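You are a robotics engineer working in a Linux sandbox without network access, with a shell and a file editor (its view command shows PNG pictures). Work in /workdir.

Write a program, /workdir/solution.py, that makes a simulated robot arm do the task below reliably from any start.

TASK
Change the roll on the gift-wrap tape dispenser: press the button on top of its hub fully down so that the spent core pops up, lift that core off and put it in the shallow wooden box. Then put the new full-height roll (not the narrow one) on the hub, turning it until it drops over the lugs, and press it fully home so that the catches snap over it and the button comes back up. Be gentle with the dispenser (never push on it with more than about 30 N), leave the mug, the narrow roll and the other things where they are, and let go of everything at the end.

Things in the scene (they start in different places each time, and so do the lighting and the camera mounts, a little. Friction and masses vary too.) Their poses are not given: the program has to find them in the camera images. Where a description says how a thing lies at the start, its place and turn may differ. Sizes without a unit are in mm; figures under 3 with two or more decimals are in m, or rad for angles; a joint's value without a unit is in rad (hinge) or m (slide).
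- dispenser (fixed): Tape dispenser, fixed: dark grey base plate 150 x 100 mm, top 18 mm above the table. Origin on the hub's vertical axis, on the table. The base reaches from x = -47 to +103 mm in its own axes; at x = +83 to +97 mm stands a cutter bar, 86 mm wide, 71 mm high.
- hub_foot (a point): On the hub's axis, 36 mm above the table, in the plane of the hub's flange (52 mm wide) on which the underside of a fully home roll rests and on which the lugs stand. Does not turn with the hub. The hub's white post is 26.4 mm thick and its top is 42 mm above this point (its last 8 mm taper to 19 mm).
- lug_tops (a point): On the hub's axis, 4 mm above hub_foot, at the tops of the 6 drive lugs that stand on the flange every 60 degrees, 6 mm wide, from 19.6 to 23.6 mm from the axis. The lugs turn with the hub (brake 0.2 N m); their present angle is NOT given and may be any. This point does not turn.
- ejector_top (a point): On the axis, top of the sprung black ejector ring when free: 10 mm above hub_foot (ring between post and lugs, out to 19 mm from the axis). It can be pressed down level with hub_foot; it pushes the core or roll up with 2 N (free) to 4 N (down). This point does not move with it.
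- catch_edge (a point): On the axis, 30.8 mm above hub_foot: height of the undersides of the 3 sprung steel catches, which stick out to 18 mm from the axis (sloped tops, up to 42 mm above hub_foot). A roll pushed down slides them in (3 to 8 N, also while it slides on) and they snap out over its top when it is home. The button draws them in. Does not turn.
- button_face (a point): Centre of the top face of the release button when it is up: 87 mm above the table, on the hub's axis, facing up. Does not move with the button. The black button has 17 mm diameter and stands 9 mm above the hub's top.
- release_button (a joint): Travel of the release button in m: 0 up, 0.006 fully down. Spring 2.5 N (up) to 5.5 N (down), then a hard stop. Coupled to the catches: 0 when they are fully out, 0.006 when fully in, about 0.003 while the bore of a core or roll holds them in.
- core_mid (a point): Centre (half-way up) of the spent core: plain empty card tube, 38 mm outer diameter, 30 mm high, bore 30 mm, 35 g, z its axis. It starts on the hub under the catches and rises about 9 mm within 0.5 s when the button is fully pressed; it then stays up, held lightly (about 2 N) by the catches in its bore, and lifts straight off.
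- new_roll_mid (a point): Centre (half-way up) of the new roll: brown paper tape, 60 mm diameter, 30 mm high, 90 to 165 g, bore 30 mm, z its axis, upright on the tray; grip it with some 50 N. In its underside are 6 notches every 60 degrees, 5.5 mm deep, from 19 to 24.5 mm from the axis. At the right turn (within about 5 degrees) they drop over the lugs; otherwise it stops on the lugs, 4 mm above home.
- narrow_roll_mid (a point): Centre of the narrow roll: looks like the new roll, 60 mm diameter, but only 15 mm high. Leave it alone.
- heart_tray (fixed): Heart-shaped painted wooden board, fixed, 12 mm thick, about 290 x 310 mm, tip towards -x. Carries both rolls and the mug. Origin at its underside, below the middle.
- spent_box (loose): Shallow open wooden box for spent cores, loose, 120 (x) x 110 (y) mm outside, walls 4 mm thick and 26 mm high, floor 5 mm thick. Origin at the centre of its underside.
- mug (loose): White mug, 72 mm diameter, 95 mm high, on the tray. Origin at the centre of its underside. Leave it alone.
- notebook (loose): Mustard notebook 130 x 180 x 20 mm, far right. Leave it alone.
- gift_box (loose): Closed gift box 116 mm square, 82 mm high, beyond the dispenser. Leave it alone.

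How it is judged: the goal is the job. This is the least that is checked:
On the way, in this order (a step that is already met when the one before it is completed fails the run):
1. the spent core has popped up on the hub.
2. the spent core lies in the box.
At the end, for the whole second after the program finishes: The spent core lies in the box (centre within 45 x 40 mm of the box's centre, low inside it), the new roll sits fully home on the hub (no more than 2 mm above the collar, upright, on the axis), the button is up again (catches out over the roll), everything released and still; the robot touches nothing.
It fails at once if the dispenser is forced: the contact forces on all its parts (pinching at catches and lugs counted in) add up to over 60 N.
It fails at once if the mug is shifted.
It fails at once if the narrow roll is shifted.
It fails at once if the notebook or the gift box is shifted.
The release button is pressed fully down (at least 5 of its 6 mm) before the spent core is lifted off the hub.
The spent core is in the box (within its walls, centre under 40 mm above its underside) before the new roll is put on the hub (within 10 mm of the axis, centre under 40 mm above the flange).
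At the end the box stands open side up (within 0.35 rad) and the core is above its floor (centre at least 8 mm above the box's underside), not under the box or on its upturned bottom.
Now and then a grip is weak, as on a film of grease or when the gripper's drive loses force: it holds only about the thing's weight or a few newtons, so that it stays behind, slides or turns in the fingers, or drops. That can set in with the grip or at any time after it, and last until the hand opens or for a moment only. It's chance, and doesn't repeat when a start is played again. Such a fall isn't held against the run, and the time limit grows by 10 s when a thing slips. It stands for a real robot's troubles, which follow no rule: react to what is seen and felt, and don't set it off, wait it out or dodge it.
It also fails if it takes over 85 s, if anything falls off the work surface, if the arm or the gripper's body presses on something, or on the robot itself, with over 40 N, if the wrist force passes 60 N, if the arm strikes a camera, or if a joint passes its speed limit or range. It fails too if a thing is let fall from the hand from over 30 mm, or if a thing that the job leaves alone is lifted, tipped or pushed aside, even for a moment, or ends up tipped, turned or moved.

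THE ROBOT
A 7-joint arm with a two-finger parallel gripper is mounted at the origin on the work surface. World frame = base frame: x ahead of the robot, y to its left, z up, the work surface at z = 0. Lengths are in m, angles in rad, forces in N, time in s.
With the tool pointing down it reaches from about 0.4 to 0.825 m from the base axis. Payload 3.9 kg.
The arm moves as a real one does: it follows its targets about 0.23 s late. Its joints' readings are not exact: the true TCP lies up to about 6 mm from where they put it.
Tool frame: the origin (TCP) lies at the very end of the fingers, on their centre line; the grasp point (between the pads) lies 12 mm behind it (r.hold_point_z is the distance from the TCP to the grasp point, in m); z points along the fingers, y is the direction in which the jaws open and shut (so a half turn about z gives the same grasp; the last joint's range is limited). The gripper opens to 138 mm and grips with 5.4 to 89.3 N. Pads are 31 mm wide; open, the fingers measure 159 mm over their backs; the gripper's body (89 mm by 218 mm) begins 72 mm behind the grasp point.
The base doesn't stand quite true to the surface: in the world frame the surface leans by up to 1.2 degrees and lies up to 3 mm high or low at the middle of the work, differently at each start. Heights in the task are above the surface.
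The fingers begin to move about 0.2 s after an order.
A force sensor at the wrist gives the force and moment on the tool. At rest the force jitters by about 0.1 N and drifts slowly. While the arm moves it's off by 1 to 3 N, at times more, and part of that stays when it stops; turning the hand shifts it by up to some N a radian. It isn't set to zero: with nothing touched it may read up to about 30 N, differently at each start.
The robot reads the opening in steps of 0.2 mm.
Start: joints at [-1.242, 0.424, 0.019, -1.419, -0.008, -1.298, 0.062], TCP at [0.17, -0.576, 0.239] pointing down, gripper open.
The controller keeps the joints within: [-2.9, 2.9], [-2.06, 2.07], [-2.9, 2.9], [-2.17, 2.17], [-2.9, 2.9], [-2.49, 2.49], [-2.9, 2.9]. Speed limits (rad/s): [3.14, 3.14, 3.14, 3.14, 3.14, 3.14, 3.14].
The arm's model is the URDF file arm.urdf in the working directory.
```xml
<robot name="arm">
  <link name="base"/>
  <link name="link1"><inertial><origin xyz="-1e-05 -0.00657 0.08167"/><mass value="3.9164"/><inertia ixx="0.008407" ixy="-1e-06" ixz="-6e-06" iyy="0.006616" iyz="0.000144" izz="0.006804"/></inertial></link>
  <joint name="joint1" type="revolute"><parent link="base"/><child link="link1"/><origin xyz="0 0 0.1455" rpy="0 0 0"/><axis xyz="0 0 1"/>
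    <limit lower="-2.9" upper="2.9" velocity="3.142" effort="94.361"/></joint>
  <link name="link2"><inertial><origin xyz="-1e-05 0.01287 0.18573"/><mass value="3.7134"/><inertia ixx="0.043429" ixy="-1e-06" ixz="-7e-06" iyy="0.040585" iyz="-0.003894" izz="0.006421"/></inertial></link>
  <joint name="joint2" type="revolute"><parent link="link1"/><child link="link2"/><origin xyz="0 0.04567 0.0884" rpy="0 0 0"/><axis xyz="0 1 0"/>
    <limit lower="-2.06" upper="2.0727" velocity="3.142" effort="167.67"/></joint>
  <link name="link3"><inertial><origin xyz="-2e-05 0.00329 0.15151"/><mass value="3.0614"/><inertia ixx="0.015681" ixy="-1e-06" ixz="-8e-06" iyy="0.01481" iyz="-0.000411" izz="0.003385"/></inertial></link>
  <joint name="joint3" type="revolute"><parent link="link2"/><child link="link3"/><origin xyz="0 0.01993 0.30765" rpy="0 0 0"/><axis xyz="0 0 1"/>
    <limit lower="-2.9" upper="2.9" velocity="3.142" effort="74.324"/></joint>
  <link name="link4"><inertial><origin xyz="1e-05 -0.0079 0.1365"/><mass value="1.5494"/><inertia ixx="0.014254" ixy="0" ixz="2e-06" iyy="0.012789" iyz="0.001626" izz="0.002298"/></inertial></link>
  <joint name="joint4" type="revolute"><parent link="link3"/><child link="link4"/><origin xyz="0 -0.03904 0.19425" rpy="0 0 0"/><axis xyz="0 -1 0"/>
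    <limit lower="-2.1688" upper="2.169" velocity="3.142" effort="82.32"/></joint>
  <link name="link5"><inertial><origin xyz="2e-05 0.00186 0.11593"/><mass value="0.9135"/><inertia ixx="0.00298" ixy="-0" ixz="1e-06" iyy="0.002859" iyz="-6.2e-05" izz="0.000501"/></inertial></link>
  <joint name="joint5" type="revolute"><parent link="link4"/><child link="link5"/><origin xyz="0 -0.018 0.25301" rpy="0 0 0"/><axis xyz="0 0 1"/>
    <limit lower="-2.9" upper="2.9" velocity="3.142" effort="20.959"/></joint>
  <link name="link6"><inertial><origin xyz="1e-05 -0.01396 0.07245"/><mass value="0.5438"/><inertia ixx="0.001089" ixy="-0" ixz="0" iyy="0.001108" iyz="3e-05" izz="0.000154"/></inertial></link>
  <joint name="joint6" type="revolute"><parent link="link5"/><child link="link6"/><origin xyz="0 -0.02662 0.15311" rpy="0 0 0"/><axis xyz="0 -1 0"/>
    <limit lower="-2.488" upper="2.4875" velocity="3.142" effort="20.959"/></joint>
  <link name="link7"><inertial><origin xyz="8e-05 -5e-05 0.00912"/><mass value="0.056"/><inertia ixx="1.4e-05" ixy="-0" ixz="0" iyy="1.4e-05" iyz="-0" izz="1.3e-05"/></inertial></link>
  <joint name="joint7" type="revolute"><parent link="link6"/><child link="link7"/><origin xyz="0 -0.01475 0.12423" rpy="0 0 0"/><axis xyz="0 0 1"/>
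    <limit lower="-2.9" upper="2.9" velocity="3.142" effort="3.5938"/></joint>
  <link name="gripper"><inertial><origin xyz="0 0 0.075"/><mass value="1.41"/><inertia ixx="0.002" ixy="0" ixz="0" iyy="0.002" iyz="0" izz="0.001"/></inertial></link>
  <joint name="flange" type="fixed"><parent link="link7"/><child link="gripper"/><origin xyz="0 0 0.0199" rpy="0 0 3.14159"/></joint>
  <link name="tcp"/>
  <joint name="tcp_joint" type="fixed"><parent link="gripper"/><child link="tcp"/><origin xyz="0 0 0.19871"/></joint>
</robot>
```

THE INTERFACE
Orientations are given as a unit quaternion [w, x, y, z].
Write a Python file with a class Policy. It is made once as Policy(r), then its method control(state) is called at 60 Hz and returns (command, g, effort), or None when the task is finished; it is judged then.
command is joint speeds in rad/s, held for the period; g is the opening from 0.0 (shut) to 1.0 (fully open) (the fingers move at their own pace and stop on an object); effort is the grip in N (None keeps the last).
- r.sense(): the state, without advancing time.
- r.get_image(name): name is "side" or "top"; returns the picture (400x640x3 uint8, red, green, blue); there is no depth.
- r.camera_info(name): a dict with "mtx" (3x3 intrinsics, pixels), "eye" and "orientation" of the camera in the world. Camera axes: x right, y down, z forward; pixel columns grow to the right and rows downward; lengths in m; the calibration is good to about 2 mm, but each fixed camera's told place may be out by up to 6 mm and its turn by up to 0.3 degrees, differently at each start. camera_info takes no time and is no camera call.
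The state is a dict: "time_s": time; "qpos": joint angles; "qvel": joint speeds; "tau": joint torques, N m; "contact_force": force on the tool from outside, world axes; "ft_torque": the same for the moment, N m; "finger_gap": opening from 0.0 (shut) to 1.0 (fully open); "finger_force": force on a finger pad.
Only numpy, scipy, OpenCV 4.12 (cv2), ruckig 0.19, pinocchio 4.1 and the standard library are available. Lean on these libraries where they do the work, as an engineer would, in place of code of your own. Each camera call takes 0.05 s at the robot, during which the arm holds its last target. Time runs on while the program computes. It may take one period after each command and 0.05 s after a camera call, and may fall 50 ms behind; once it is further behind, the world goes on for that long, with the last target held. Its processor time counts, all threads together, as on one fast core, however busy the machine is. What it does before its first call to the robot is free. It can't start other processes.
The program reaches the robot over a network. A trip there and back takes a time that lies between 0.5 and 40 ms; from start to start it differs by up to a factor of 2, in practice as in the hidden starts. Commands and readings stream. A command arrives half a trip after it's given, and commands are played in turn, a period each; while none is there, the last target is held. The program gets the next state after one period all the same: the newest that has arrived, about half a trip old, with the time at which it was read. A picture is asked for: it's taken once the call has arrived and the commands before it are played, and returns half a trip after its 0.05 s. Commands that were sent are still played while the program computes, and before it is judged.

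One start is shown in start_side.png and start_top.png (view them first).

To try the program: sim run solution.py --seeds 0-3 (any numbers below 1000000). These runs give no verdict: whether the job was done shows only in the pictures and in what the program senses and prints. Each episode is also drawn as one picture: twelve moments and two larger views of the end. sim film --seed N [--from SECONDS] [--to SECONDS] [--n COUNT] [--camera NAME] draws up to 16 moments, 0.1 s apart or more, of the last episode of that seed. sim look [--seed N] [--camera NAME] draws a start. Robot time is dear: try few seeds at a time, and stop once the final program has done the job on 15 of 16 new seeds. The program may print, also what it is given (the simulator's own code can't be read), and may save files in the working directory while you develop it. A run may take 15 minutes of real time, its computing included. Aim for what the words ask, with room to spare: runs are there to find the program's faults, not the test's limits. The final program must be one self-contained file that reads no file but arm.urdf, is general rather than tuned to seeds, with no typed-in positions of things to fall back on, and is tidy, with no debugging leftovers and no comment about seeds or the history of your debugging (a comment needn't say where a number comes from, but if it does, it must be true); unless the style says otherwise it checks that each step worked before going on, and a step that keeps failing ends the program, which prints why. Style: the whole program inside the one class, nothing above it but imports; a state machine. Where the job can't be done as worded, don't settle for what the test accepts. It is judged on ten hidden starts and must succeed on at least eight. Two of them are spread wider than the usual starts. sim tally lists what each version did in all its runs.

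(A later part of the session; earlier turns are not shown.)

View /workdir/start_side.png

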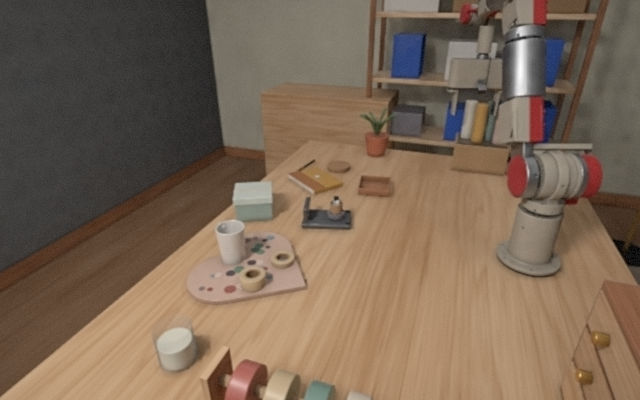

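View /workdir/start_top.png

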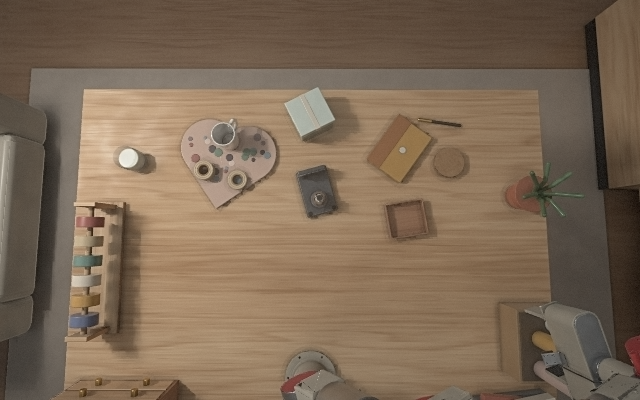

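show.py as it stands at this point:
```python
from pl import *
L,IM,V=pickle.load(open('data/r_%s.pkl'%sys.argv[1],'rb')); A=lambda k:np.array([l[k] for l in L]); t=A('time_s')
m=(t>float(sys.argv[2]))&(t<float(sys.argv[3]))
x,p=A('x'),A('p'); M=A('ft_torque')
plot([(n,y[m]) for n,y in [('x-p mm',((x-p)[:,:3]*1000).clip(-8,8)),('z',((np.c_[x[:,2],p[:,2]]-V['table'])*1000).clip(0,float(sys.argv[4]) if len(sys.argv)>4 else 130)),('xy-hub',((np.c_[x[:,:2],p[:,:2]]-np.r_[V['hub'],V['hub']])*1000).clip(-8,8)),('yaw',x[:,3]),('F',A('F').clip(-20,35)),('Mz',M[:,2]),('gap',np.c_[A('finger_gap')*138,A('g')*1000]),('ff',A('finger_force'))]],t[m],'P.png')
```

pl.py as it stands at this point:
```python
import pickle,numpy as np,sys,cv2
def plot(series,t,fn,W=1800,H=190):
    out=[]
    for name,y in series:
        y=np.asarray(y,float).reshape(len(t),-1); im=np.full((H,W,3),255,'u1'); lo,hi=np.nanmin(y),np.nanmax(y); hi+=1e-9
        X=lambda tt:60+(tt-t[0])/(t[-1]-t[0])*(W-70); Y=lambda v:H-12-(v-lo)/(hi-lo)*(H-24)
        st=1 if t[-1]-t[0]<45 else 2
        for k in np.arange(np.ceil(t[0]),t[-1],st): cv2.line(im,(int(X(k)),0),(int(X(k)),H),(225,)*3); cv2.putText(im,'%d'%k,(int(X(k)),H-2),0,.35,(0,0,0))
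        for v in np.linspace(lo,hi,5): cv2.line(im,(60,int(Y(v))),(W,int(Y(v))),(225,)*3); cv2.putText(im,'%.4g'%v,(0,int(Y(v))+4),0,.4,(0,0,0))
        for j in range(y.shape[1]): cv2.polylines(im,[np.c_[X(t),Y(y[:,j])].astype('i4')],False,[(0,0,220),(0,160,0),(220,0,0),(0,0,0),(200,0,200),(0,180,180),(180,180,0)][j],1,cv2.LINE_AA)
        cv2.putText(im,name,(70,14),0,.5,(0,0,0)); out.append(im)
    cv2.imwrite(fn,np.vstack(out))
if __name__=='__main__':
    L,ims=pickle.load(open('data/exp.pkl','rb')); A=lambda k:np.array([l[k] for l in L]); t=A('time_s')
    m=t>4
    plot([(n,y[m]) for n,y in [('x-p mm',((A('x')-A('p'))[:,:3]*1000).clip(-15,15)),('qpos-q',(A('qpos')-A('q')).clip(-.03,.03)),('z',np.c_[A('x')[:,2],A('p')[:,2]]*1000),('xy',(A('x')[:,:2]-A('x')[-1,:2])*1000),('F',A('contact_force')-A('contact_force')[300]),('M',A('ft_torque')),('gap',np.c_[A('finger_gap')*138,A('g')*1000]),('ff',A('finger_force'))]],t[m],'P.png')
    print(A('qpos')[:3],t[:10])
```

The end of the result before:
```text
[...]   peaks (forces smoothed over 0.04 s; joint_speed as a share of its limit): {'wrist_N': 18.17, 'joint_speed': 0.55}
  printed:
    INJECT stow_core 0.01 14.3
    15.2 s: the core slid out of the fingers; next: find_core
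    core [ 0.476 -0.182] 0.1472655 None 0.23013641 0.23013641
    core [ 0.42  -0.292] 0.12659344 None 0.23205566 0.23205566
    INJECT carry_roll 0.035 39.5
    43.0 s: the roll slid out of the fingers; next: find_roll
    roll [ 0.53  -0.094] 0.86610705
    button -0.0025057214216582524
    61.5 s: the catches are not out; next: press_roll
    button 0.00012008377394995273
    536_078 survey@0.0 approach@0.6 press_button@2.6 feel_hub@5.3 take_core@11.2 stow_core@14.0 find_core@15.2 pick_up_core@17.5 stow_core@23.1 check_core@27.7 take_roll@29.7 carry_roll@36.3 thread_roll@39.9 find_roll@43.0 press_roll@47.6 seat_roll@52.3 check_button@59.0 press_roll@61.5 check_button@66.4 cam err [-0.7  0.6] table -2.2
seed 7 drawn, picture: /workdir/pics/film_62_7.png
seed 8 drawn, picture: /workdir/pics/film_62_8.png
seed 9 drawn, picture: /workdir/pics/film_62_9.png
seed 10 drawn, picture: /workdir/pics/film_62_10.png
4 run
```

```bash
cd /workdir; python3 show.py 547_047 11 37; cp P.png P1.png;  python3 show.py 461_001 41 85; cat > p8.py <<'E'
from pl import *
rows=[]
for k,ts in (('547_047',(16,38,67)),('461_001',(17,41,41)),('656_064',(17,25,33)),('536_078',(17,45,45))):
    L,IM,V=pickle.load(open('data/r_%s.pkl'%k,'rb')); T=[i for i in IM if i[1]=='top']
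    a=T[0][2].astype('f4'); r1=[];r2=[]
    for t in ts:
        b=min(T,key=lambda i:abs(i[0]-t))[2].astype('f4')
        cr=lambda i:cv2.resize(i[110:270,180:430,::-1],None,fx=2.5,fy=2.5,interpolation=cv2.INTER_CUBIC)
        r1.append(cr(b)); r2.append(cr(128+300*np.log((b+25)/(a+25))))
    rows.append(np.hstack(r1 if k!='656_064' else [r1[0],r2[0],r2[1]]))
cv2.imwrite('T.png',np.vstack(rows).clip(0,255).astype('u1'))
E
python3 p8.py
```

View /workdir/P1.png

View /workdir/P.png

View /workdir/T.png

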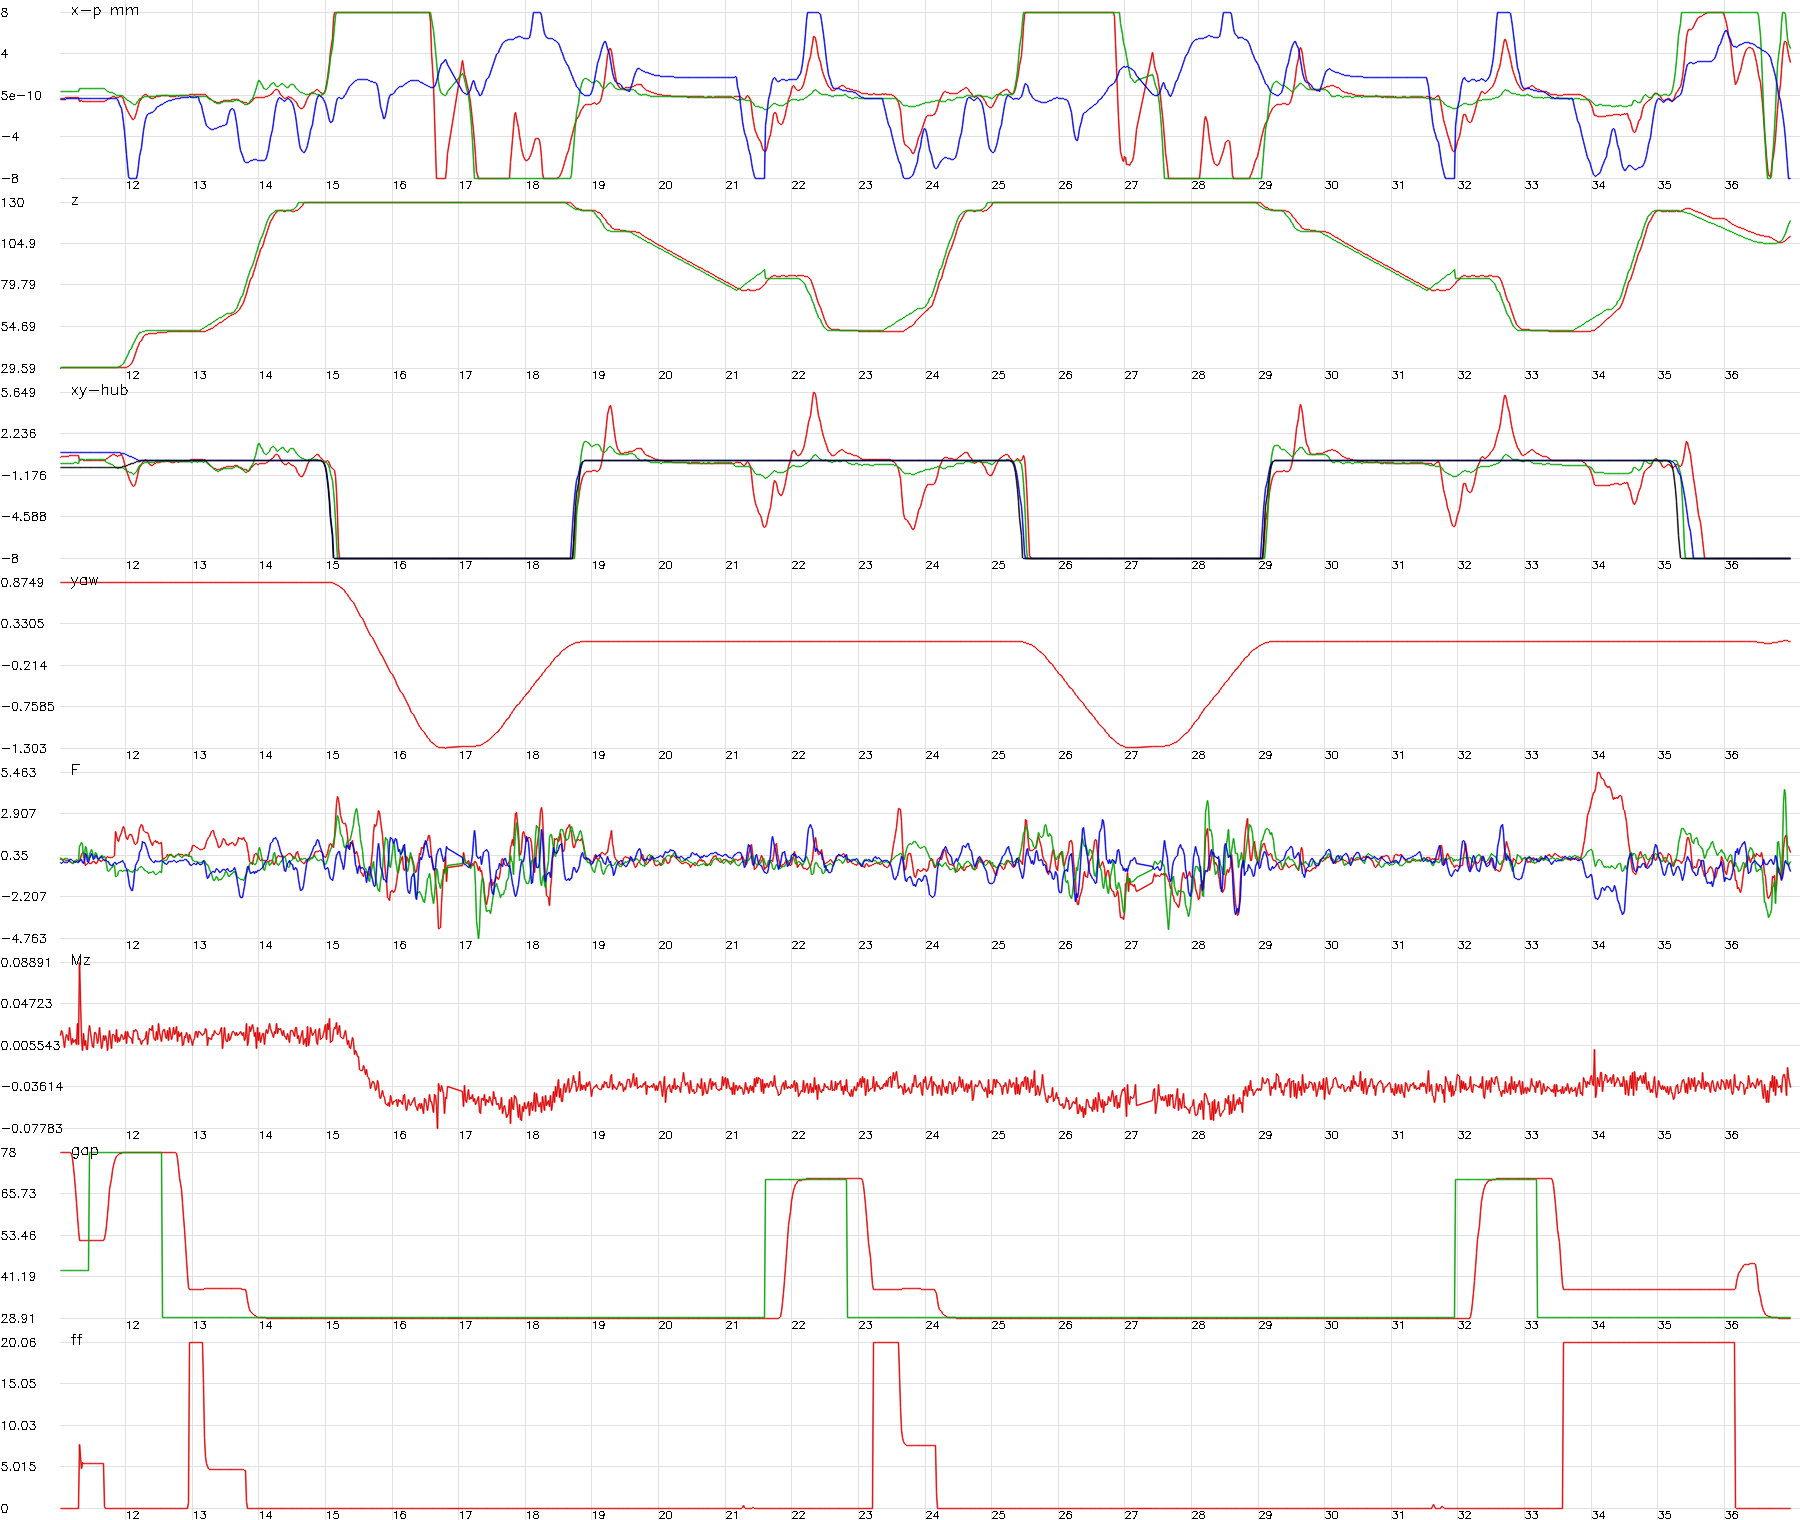

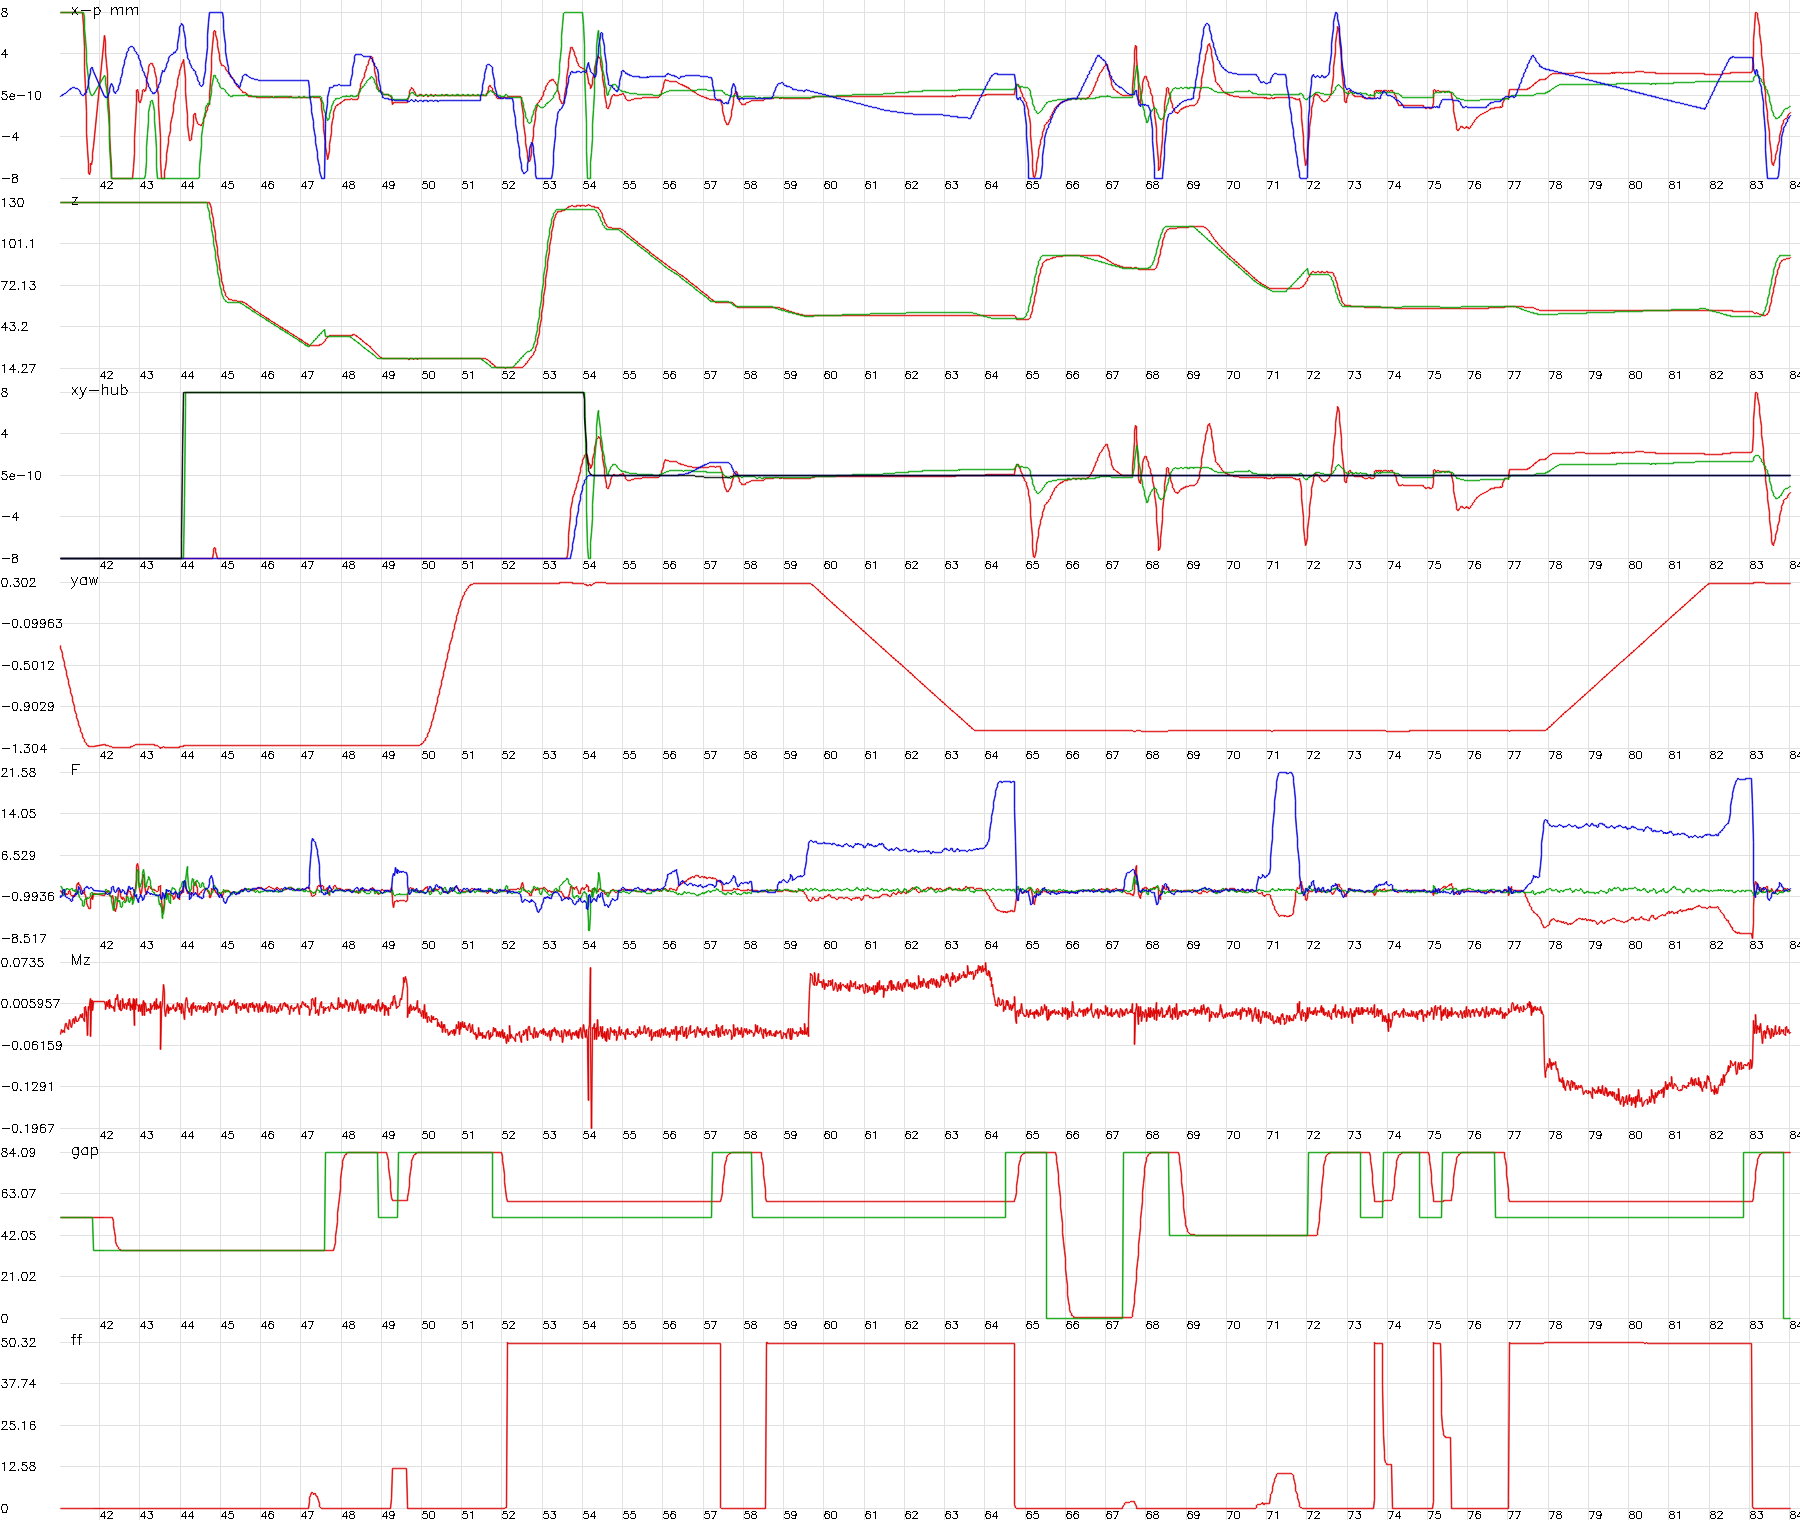

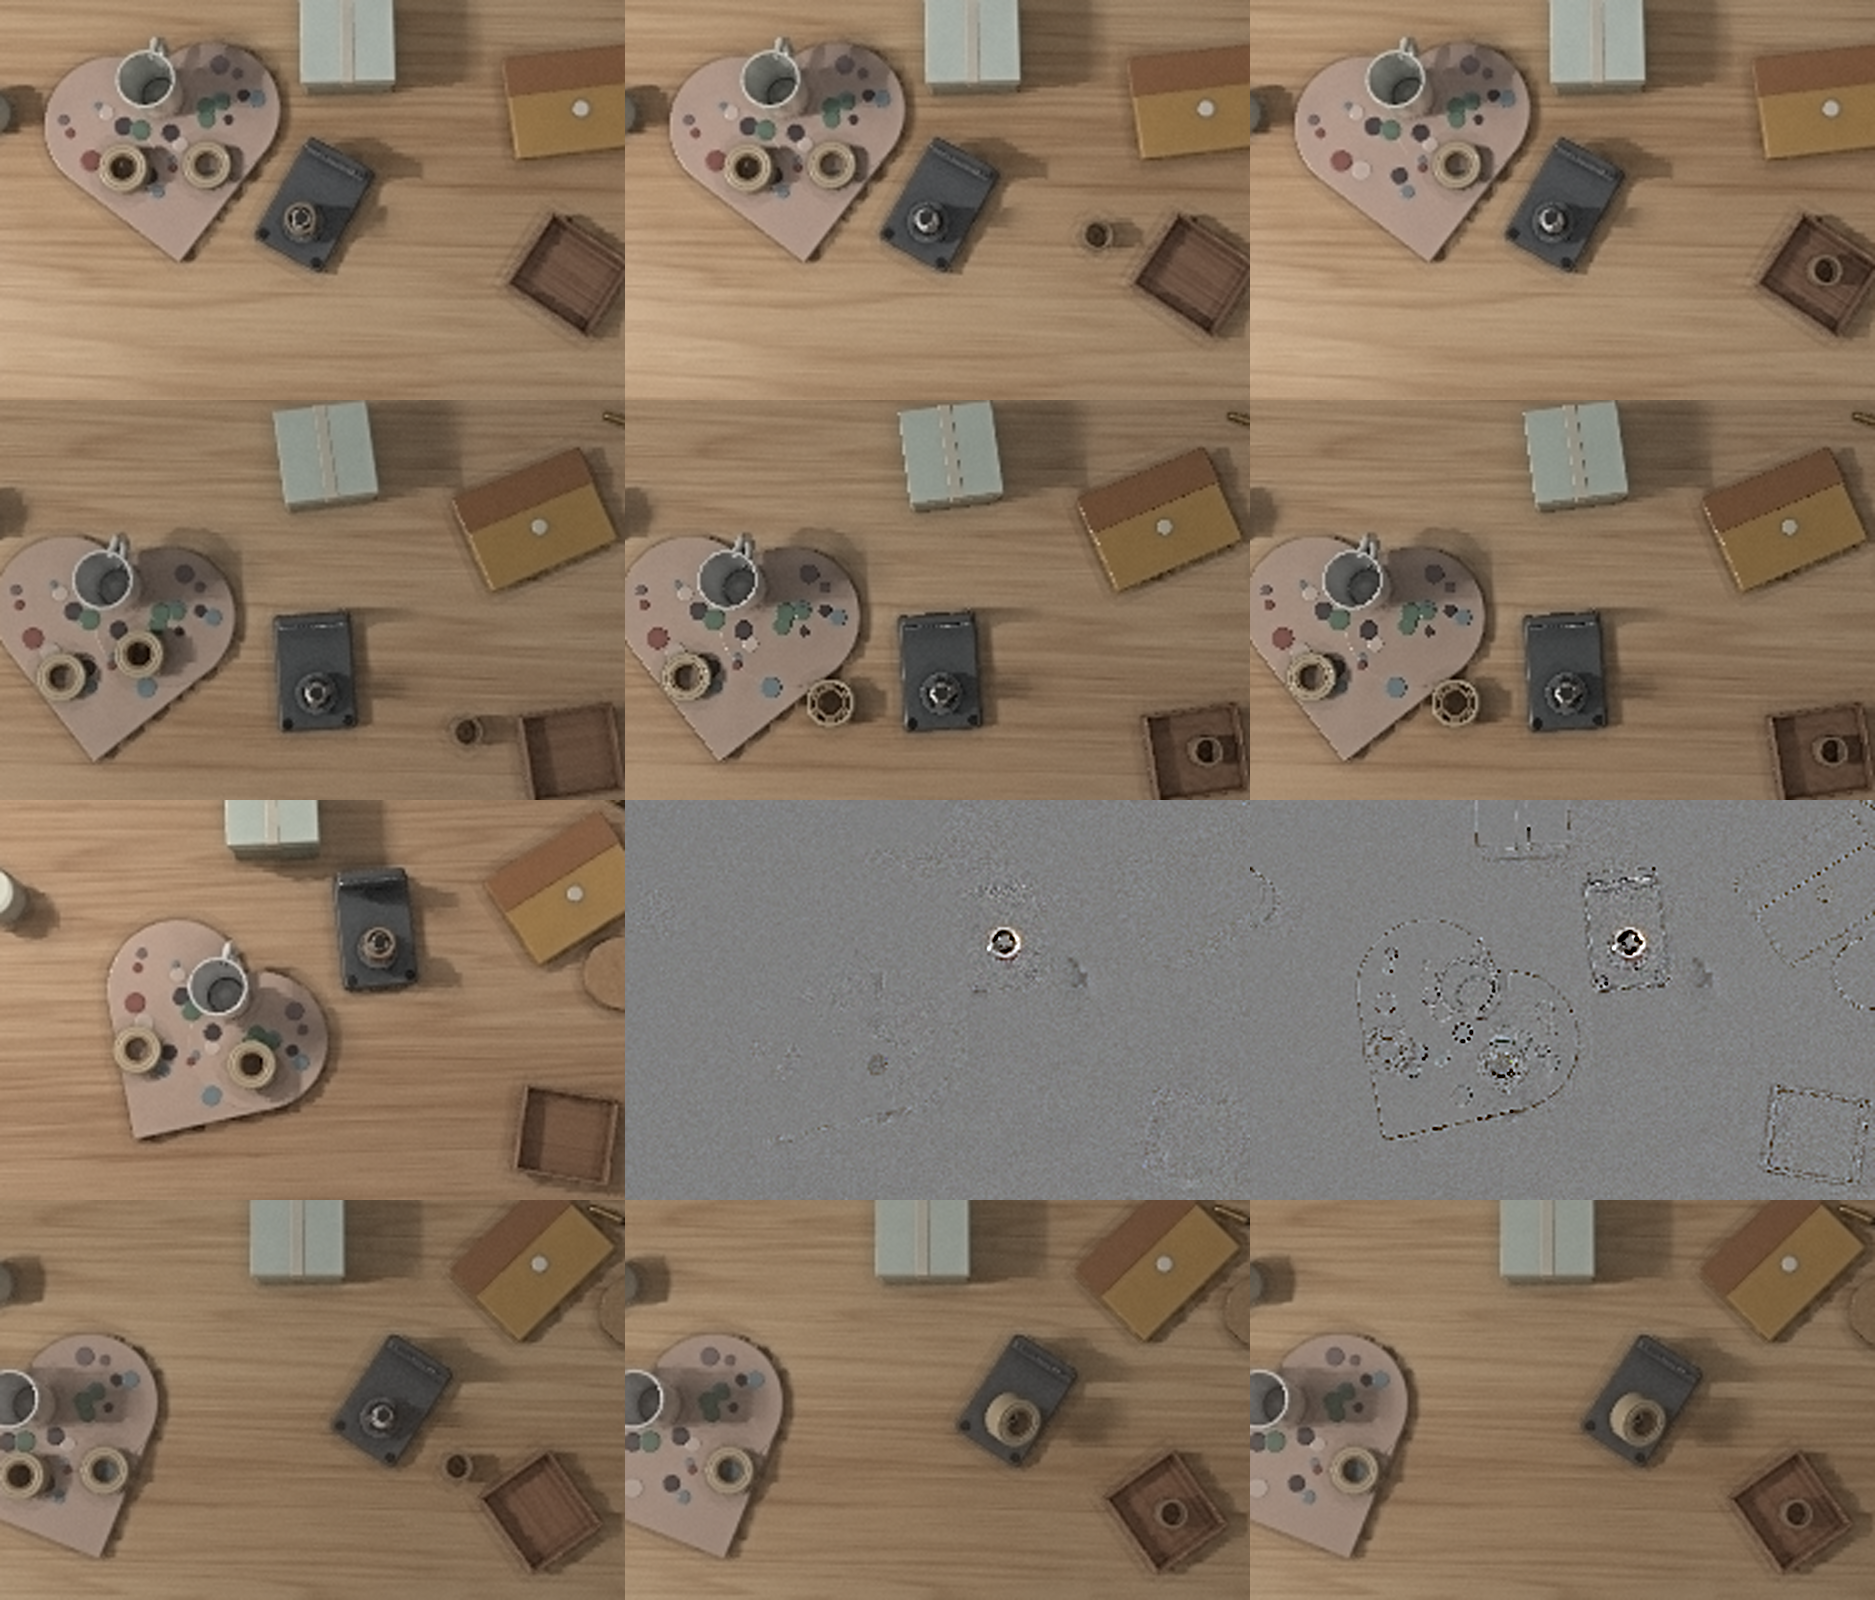

